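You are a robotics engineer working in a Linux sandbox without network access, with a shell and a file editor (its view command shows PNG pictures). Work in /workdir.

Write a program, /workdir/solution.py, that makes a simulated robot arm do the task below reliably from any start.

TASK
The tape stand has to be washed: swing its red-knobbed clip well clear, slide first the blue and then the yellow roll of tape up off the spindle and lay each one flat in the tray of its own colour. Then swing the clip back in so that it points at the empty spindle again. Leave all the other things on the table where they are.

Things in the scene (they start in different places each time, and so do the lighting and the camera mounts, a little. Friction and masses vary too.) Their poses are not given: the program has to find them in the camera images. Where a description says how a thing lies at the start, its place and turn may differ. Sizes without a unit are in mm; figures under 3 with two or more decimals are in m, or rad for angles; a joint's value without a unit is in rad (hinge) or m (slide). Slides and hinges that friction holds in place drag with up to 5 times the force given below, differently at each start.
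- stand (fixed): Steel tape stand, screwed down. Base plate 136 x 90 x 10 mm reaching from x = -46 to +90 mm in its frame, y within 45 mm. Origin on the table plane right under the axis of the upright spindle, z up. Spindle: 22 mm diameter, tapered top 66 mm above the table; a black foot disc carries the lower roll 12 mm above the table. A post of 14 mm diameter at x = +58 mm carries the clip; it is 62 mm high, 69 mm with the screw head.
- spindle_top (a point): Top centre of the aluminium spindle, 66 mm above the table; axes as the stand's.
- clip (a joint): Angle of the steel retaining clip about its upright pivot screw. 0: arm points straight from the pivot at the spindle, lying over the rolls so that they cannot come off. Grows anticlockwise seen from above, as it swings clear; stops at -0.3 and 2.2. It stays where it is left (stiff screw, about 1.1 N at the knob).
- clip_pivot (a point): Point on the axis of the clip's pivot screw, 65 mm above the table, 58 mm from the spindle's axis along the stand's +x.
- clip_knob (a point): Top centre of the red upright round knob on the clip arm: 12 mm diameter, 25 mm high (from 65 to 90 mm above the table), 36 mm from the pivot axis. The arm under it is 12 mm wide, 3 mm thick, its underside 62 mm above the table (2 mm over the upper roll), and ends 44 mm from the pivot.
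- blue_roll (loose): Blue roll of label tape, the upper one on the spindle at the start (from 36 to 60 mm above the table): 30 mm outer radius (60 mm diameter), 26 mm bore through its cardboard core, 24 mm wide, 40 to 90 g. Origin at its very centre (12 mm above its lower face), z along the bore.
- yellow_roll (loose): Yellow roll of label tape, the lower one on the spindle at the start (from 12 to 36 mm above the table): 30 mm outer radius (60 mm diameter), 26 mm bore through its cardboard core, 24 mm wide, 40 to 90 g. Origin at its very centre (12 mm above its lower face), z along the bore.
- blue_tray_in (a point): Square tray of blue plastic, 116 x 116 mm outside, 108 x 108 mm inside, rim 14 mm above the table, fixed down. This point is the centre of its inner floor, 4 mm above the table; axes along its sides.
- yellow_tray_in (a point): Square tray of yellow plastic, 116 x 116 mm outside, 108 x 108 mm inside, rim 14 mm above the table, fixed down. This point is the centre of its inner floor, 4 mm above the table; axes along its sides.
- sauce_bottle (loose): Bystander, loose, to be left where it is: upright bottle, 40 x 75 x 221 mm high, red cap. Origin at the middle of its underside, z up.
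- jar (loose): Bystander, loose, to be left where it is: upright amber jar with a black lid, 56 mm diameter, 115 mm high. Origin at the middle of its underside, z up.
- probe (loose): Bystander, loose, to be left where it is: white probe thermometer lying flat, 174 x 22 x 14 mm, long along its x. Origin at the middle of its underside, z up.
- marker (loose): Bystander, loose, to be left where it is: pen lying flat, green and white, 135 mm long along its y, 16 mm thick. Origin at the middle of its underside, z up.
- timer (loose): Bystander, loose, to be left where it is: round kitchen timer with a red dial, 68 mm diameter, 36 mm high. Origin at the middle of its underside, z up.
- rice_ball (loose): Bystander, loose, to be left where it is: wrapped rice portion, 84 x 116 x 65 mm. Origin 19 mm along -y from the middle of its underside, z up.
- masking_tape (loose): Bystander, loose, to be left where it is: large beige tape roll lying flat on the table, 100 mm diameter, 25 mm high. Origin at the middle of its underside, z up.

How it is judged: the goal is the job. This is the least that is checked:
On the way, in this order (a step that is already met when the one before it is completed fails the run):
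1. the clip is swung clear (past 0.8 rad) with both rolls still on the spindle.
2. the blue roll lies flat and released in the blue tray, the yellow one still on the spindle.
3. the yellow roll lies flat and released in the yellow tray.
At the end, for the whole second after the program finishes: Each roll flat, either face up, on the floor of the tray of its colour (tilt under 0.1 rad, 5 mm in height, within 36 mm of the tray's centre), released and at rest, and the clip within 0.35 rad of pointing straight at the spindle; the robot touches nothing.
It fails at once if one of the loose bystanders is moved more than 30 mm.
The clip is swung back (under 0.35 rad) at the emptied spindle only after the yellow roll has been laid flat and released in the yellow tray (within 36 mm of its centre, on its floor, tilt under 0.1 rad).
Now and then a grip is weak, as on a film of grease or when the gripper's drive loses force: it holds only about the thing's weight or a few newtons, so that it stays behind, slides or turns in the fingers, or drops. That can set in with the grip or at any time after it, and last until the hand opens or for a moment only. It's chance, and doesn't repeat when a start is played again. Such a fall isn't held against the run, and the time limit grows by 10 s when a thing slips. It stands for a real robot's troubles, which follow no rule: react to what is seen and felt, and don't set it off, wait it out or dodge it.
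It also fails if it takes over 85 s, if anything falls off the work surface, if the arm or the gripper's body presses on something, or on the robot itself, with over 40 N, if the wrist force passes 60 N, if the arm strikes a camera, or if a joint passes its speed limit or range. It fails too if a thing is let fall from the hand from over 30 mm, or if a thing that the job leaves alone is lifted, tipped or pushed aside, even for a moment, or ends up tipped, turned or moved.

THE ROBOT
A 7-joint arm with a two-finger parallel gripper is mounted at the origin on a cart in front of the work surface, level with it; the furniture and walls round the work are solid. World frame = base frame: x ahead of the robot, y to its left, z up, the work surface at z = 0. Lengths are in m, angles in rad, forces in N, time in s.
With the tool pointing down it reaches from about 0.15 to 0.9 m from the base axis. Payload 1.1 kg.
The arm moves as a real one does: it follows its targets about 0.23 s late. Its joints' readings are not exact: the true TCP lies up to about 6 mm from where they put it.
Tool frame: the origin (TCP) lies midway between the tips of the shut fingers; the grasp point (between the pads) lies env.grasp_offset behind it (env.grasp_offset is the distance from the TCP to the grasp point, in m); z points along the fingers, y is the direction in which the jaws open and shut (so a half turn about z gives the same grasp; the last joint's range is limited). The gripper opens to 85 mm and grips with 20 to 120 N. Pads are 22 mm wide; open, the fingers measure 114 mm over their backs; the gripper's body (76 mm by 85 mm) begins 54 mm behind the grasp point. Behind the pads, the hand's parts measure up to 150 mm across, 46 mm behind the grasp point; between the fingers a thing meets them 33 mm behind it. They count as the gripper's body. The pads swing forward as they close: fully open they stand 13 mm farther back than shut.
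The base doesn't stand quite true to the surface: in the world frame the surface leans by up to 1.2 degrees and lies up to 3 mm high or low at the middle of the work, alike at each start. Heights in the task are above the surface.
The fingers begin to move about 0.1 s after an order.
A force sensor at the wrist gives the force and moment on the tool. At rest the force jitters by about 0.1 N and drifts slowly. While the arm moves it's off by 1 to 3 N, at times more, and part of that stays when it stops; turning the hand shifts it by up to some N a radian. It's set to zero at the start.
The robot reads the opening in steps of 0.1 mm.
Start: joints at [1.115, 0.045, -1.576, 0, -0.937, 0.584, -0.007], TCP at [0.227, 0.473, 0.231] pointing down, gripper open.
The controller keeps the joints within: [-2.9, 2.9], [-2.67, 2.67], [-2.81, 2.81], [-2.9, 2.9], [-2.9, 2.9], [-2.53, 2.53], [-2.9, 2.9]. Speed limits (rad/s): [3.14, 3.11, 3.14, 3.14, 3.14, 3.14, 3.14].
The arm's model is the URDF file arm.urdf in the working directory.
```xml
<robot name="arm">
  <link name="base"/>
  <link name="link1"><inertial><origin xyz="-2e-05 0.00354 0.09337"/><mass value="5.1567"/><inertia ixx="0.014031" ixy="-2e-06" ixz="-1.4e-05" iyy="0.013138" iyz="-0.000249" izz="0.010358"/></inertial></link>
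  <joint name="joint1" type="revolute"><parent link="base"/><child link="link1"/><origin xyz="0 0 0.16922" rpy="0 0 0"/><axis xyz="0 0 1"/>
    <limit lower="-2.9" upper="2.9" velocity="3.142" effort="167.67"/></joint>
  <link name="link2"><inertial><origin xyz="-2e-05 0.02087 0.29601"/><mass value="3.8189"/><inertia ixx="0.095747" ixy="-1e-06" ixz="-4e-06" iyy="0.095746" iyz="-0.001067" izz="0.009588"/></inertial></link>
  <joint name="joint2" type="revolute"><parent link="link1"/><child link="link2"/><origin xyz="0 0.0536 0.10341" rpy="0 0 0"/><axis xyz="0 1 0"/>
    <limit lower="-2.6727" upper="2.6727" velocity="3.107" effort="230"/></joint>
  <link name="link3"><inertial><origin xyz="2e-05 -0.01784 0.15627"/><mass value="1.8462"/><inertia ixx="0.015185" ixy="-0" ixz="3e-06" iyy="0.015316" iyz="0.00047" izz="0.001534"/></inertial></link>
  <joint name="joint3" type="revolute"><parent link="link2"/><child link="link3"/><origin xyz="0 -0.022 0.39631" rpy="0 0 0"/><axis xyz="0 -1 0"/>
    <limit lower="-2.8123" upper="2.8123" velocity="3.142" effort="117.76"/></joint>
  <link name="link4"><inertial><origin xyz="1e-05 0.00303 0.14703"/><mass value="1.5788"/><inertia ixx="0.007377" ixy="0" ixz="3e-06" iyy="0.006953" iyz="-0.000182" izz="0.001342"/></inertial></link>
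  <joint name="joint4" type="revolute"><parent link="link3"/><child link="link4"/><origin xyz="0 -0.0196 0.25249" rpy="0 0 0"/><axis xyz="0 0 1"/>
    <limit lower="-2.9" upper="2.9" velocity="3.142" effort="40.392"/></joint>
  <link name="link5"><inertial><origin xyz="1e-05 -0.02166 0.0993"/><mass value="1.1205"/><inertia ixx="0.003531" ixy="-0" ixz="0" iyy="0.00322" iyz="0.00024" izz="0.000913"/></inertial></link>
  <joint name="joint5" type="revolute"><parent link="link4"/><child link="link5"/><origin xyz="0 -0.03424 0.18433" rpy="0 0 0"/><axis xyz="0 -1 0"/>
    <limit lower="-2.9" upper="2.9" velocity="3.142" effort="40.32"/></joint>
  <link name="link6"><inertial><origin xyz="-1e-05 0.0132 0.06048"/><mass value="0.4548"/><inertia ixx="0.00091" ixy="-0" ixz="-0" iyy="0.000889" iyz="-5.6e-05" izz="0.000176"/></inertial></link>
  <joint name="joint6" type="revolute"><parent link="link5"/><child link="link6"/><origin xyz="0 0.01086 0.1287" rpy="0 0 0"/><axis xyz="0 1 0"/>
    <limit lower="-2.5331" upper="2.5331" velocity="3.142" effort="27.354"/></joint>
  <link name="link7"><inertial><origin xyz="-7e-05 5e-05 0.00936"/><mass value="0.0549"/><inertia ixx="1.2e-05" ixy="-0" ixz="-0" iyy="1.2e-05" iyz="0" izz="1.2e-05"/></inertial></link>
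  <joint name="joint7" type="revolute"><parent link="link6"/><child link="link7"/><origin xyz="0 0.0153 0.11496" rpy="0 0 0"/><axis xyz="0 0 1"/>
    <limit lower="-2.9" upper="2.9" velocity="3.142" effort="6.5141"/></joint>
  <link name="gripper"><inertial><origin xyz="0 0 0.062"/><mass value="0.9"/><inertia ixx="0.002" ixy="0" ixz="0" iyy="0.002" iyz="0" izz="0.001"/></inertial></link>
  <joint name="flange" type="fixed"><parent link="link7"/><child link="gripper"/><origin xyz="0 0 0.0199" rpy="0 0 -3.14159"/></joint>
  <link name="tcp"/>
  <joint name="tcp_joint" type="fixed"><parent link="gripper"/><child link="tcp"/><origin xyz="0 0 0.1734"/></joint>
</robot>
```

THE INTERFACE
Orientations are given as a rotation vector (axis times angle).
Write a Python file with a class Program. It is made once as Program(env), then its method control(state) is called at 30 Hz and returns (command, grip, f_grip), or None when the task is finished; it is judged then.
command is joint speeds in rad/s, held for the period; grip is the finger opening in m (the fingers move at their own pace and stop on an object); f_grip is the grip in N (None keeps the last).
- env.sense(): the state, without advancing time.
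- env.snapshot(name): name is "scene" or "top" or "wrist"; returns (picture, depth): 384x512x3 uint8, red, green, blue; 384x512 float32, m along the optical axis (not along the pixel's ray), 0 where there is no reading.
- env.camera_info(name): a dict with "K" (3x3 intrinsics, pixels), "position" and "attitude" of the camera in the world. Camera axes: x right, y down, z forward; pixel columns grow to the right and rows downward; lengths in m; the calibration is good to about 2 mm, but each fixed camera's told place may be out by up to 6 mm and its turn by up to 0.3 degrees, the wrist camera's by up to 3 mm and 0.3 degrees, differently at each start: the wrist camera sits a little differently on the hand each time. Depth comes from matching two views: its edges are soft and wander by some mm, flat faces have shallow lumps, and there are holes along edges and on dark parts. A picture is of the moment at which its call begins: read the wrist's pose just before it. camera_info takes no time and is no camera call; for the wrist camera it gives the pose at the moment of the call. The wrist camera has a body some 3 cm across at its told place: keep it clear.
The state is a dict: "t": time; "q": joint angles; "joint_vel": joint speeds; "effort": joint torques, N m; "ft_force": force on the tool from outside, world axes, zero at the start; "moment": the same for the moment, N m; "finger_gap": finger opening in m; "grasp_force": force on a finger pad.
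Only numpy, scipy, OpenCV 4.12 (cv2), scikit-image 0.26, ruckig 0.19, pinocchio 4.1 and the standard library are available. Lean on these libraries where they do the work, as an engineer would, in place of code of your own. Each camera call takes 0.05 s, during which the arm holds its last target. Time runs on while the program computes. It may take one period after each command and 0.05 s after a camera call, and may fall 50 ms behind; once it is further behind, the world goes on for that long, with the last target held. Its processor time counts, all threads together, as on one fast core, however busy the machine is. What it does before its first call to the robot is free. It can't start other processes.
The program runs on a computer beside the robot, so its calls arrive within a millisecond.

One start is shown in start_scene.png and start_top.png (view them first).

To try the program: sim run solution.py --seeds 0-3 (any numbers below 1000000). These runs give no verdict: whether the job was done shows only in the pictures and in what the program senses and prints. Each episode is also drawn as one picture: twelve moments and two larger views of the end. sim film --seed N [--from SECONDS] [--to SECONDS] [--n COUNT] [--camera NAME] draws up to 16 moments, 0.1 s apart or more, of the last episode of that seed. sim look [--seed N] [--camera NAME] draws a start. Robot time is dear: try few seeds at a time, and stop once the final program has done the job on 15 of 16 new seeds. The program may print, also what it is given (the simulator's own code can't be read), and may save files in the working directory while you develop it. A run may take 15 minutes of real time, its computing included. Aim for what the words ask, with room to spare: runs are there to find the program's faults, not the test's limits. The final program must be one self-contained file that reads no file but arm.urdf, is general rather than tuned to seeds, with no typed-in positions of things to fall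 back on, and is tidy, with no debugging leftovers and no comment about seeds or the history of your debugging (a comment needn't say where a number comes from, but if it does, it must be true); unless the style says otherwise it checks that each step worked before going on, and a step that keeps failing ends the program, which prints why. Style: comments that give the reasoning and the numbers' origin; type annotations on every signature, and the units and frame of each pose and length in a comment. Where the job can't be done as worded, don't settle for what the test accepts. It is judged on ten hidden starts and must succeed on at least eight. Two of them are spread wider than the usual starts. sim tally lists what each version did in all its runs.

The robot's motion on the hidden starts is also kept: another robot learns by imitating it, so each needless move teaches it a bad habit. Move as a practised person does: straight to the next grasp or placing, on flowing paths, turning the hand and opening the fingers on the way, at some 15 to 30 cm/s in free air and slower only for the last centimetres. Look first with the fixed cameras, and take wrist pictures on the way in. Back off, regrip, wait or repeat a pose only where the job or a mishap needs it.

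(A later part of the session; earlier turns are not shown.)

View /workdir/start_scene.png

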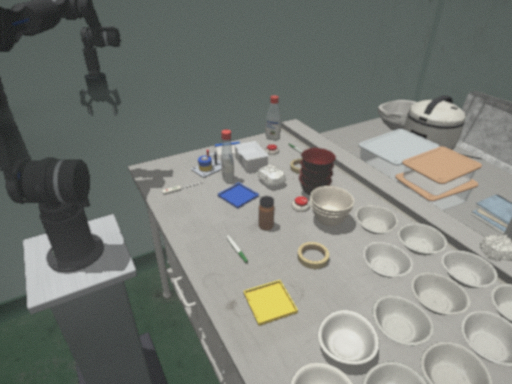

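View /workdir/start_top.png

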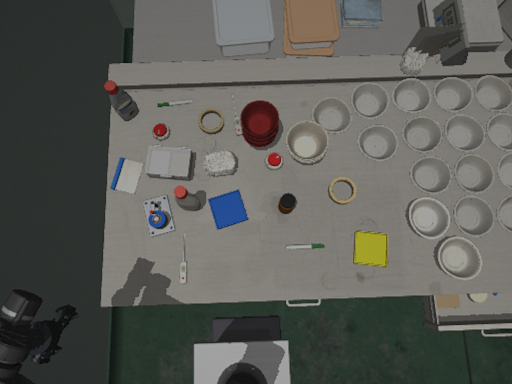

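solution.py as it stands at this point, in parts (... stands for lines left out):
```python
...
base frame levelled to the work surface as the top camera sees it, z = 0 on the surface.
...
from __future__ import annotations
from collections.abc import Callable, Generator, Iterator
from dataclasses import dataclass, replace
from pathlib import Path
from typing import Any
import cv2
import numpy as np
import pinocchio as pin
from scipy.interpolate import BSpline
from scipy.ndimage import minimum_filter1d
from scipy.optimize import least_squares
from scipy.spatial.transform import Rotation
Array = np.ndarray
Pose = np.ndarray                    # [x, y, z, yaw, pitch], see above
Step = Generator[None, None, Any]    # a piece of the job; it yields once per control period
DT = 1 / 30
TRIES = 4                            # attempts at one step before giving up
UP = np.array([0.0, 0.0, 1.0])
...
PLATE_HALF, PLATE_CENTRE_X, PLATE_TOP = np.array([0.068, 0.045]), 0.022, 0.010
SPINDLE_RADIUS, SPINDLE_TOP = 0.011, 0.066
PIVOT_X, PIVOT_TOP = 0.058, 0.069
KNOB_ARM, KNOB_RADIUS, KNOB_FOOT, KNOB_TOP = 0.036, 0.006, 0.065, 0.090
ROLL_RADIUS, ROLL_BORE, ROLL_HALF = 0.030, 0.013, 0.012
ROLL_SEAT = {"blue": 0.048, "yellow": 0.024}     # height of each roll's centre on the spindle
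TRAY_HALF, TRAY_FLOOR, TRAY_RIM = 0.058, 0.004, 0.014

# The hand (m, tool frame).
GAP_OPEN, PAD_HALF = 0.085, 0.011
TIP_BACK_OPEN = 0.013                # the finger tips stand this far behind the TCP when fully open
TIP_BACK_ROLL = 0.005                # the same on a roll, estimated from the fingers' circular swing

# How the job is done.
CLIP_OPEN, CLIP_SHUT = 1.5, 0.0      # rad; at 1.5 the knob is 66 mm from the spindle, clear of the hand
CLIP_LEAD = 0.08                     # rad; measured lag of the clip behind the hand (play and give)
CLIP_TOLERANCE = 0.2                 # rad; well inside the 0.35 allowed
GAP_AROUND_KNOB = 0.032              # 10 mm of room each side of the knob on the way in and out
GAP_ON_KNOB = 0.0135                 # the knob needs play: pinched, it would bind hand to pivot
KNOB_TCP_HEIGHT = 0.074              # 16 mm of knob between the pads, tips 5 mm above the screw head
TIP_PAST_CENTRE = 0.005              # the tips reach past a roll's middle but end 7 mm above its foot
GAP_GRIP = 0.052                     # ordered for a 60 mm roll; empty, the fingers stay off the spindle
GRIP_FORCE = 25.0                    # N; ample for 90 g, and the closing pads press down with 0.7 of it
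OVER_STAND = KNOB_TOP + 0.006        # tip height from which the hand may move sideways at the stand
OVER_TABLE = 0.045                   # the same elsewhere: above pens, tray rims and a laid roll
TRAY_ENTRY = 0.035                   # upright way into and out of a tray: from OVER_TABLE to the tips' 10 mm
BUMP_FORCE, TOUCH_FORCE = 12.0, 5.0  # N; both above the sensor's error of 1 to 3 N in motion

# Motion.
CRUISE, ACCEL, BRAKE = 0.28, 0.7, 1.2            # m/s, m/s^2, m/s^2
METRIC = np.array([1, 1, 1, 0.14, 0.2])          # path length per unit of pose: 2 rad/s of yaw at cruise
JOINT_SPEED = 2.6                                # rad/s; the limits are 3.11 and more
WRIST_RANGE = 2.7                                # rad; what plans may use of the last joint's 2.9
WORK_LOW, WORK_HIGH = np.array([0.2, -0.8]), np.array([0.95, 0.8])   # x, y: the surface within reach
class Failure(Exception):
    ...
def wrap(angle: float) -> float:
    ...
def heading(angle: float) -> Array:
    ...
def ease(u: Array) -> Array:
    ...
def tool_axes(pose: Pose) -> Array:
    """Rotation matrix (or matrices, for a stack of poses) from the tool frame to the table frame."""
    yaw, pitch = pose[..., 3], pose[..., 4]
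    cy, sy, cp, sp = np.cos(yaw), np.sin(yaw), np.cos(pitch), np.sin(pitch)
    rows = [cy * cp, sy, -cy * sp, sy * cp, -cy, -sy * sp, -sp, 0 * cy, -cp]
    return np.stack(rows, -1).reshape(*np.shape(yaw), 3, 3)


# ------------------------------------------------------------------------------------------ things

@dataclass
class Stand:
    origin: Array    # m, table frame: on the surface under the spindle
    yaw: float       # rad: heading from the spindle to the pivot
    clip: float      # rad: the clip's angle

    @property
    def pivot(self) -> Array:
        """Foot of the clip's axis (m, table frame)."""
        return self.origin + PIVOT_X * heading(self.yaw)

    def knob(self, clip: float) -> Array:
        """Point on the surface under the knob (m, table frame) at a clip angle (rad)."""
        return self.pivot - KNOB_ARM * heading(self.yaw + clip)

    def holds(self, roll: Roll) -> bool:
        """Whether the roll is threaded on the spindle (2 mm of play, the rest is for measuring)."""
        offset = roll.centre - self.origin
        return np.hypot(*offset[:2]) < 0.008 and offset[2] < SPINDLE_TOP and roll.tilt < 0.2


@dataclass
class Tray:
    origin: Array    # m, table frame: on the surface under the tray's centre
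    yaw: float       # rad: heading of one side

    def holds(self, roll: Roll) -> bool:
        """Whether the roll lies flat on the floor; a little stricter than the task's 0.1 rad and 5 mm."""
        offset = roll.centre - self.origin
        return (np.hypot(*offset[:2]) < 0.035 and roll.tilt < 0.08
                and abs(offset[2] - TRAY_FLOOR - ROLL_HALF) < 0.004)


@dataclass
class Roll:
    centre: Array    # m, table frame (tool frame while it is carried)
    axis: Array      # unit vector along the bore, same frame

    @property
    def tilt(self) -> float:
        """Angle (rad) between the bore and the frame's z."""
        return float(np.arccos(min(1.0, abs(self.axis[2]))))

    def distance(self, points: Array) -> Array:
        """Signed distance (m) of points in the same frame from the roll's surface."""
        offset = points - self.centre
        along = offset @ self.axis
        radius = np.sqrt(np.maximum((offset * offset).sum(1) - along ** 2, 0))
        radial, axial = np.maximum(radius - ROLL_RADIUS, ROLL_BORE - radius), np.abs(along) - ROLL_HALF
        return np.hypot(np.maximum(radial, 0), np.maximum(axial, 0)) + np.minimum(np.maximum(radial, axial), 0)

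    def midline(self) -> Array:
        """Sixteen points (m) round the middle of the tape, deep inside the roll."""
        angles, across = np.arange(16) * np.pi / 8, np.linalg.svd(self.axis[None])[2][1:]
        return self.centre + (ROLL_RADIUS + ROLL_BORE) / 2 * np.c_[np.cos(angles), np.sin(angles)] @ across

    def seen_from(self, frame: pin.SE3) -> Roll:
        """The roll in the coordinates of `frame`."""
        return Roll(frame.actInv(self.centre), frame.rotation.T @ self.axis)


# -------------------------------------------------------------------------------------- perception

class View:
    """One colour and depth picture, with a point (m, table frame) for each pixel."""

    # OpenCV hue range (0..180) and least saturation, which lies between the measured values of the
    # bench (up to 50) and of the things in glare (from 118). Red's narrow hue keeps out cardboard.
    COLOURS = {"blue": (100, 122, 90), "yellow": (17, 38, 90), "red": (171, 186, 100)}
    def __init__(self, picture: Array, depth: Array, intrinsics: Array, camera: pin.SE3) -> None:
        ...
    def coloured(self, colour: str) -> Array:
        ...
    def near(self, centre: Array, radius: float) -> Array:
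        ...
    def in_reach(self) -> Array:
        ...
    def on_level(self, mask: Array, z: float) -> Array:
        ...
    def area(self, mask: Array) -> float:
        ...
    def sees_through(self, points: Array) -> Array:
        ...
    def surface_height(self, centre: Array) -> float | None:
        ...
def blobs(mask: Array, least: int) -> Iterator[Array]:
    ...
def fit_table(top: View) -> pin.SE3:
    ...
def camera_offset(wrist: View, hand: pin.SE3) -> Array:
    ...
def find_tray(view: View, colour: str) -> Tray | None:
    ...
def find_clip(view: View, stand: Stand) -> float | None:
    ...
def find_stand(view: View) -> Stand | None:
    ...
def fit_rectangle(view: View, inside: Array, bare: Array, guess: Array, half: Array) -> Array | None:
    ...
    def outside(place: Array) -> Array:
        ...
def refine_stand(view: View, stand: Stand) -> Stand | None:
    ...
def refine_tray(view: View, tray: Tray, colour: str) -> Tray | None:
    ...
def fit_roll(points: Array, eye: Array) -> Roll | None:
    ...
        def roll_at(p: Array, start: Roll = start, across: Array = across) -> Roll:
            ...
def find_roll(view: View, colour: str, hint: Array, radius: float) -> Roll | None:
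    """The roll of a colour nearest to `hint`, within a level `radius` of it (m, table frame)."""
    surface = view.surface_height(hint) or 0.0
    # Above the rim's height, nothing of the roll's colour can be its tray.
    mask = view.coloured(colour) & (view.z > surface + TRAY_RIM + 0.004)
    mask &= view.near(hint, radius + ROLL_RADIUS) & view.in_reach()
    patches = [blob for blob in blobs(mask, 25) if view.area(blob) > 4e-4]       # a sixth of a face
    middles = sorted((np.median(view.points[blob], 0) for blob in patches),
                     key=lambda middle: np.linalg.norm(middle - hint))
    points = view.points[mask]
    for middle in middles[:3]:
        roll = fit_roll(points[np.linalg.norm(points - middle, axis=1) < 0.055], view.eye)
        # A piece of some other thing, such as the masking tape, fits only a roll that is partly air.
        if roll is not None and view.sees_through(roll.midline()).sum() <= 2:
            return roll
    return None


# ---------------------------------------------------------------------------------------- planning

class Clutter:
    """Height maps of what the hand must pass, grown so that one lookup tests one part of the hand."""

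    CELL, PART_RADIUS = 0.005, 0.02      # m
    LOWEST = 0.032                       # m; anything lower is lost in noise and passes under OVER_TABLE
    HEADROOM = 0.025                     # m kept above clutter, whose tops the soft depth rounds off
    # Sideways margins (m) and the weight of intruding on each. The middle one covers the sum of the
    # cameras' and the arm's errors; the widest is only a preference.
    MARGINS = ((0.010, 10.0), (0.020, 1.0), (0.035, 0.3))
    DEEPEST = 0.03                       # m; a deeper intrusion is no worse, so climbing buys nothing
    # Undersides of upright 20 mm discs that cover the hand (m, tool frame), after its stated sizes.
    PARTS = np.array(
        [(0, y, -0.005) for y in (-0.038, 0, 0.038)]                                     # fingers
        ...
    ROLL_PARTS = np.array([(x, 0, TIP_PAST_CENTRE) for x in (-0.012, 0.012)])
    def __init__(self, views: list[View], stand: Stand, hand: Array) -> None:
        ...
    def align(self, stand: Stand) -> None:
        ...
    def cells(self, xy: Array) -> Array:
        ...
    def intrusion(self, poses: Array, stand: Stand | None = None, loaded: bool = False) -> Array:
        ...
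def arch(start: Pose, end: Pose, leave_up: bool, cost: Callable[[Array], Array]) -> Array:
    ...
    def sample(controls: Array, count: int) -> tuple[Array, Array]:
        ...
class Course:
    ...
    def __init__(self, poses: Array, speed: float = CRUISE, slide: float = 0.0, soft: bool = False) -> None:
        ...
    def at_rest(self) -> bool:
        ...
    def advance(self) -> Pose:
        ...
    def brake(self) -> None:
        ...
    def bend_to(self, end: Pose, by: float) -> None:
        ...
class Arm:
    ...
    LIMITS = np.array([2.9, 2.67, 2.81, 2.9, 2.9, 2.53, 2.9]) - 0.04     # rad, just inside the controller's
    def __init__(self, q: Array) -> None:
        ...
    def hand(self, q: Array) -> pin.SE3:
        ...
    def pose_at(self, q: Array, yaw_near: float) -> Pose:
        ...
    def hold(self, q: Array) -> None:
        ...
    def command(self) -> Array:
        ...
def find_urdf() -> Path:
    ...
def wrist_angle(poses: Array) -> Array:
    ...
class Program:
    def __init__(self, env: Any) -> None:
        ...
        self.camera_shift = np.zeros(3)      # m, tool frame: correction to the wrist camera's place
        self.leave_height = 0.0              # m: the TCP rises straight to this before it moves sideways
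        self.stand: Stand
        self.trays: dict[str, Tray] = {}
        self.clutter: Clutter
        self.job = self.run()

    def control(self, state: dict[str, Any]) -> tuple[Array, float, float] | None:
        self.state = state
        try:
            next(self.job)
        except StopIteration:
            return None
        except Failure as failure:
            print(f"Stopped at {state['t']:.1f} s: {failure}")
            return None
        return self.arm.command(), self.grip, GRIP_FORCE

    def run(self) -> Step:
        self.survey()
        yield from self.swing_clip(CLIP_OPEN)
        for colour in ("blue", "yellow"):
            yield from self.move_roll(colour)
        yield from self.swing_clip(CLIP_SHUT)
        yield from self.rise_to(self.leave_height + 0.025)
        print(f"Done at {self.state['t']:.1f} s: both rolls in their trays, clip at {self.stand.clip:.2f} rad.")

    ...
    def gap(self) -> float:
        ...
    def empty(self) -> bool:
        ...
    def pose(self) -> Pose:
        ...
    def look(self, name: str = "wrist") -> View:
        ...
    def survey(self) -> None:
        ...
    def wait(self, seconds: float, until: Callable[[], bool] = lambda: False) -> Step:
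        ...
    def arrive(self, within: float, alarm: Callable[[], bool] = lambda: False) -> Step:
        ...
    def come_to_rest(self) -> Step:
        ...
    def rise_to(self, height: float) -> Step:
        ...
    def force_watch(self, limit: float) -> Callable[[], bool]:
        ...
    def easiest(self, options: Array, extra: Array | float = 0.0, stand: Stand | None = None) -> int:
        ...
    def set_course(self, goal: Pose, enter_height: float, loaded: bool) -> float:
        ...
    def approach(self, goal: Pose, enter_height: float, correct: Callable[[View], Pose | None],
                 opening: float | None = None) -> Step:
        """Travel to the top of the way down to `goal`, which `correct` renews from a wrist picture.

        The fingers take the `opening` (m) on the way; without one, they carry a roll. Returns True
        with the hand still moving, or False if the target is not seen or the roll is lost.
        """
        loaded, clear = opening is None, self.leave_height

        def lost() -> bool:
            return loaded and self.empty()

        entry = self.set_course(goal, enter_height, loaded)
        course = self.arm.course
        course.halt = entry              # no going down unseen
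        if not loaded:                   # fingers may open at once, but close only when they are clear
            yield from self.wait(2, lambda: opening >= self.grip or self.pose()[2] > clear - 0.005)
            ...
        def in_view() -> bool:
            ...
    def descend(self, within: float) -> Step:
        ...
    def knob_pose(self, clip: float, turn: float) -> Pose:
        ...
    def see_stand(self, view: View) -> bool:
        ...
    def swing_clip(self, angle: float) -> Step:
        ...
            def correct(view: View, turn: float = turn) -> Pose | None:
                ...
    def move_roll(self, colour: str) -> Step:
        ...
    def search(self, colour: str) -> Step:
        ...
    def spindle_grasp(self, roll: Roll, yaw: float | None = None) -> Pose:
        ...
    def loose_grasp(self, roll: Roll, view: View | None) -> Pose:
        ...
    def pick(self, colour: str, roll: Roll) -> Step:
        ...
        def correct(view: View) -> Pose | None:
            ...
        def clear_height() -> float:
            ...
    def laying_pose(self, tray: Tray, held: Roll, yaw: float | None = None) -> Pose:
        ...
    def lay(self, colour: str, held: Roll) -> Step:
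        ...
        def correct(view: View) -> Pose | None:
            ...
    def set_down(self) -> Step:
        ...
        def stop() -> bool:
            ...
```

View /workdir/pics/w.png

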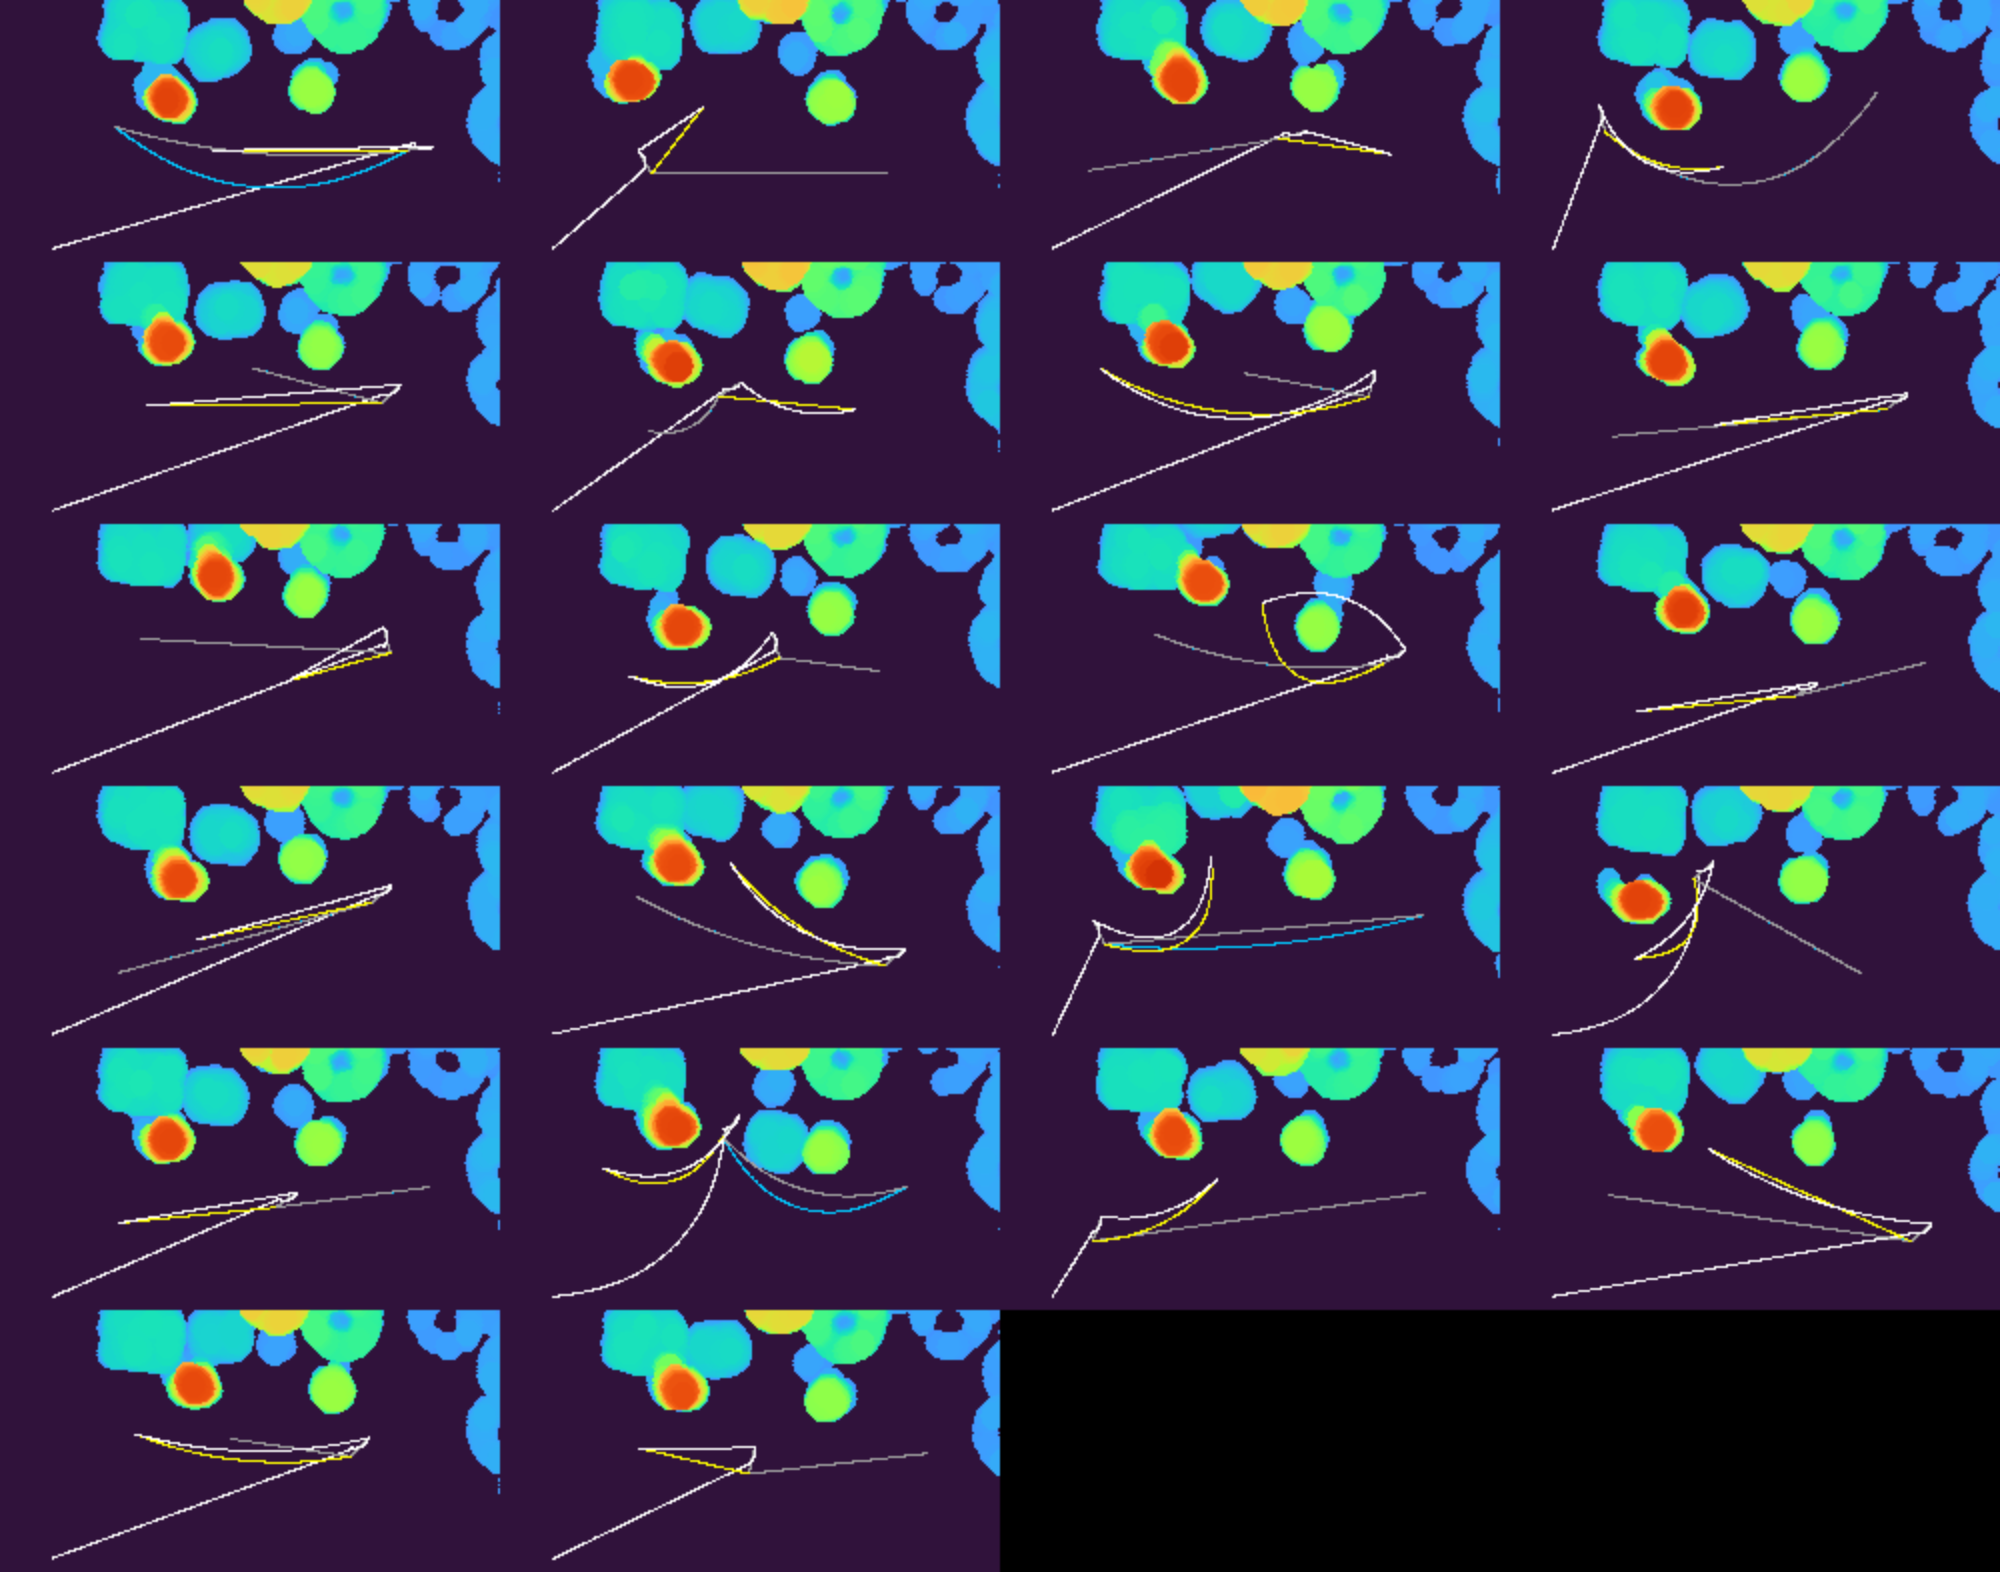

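```bash
cd /workdir; python - <<'E'
s=open('solution.py').read()
def rep(a,b):
    global s
    assert s.count(a)==1,(a,s.count(a))
    s=s.replace(a,b)
rep("bench (up to 50) and of the things in glare (from 118).","bench (up to about 50) and of a roll in glare (about 120).")
rep("# Undersides of upright 20 mm discs that cover","# Undersides of upright cylinders of PART_RADIUS that cover")
rep("rad; measured lag of the clip behind the hand (play and give)","rad; the clip trails the hand by about this (play and the arm's give)")
rep("""# upright way into and out of a tray: from OVER_TABLE to the tips' 10 mm""","""# upright way into and out of a tray; from there the roll clears the rim""")
rep("# How the job is done.","# How the job is done (m unless stated; heights above the surface).")
rep("""        def lost() -> bool:
""","""        def lost() -> bool:
            \"\"\"Whether a carried roll has left the fingers.\"\"\"
""")
rep("""    def control(self, state: dict[str, Any]) -> tuple[Array, float, float] | None:
""","""    def control(self, state: dict[str, Any]) -> tuple[Array, float, float] | None:
        \"\"\"Joint speeds (rad/s), finger opening (m) and grip (N) for one period; None at the end.\"\"\"
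""")
rep("""    def run(self) -> Step:
""","""    def run(self) -> Step:
        \"\"\"The whole job. Each step checks its own result, and raises Failure if it keeps failing.\"\"\"
""")
open('solution.py','w').write(s)
E
awk 'length>120{print FILENAME": "FNR}' solution.py; sim run solution.py --seeds 100-107
```

```text
seed 100: ran (26.77 s)
  peaks (forces smoothed over 0.04 s; joint_speed as a share of its limit): {'wrist_N': 16.78, 'joint_speed': 0.55}
  printed:
    Done at 25.5 s: both rolls in their trays, clip at 0.02 rad.
seed 101: ran (27.83 s)
  peaks (forces smoothed over 0.04 s; joint_speed as a share of its limit): {'wrist_N': 18.26, 'joint_speed': 0.56}
  printed:
    Done at 26.5 s: both rolls in their trays, clip at -0.01 rad.
seed 102: ran (27.13 s)
  peaks (forces smoothed over 0.04 s; joint_speed as a share of its limit): {'wrist_N': 15.45, 'joint_speed': 0.59}
  printed:
    Done at 25.8 s: both rolls in their trays, clip at 0.05 rad.
seed 103: ran (28.2 s)
  peaks (forces smoothed over 0.04 s; joint_speed as a share of its limit): {'wrist_N': 19.67, 'joint_speed': 0.57}
  printed:
    Done at 26.9 s: both rolls in their trays, clip at 0.07 rad.
seed 104: ran (24.4 s)
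  peaks (forces smoothed over 0.04 s; joint_speed as a share of its limit): {'wrist_N': 21.48, 'joint_speed': 0.6}
  printed:
    Done at 23.1 s: both rolls in their trays, clip at 0.05 rad.
seed 105: ran (24.4 s)
  peaks (forces smoothed over 0.04 s; joint_speed as a share of its limit): {'wrist_N': 19.92, 'joint_speed': 0.56}
  printed:
    Done at 23.1 s: both rolls in their trays, clip at 0.04 rad.
seed 106: ran (29.1 s)
  peaks (forces smoothed over 0.04 s; joint_speed as a share of its limit): {'wrist_N': 16.64, 'joint_speed': 0.56}
  printed:
    Done at 27.8 s: both rolls in their trays, clip at 0.08 rad.
seed 107: ran (28.9 s)
  peaks (forces smoothed over 0.04 s; joint_speed as a share of its limit): {'wrist_N': 14.91, 'joint_speed': 0.51}
  printed:
    Done at 27.6 s: both rolls in their trays, clip at 0.07 rad.
seed 100 drawn, picture: /workdir/pics/film_50_100.png
seed 101 drawn, picture: /workdir/pics/film_50_101.png
seed 102 drawn, picture: /workdir/pics/film_50_102.png
seed 103 drawn, picture: /workdir/pics/film_50_103.png
seed 104 drawn, picture: /workdir/pics/film_50_104.png
seed 105 drawn, picture: /workdir/pics/film_50_105.png
seed 106 drawn, picture: /workdir/pics/film_50_106.png
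seed 107 drawn, picture: /workdir/pics/film_50_107.png
8 run
```

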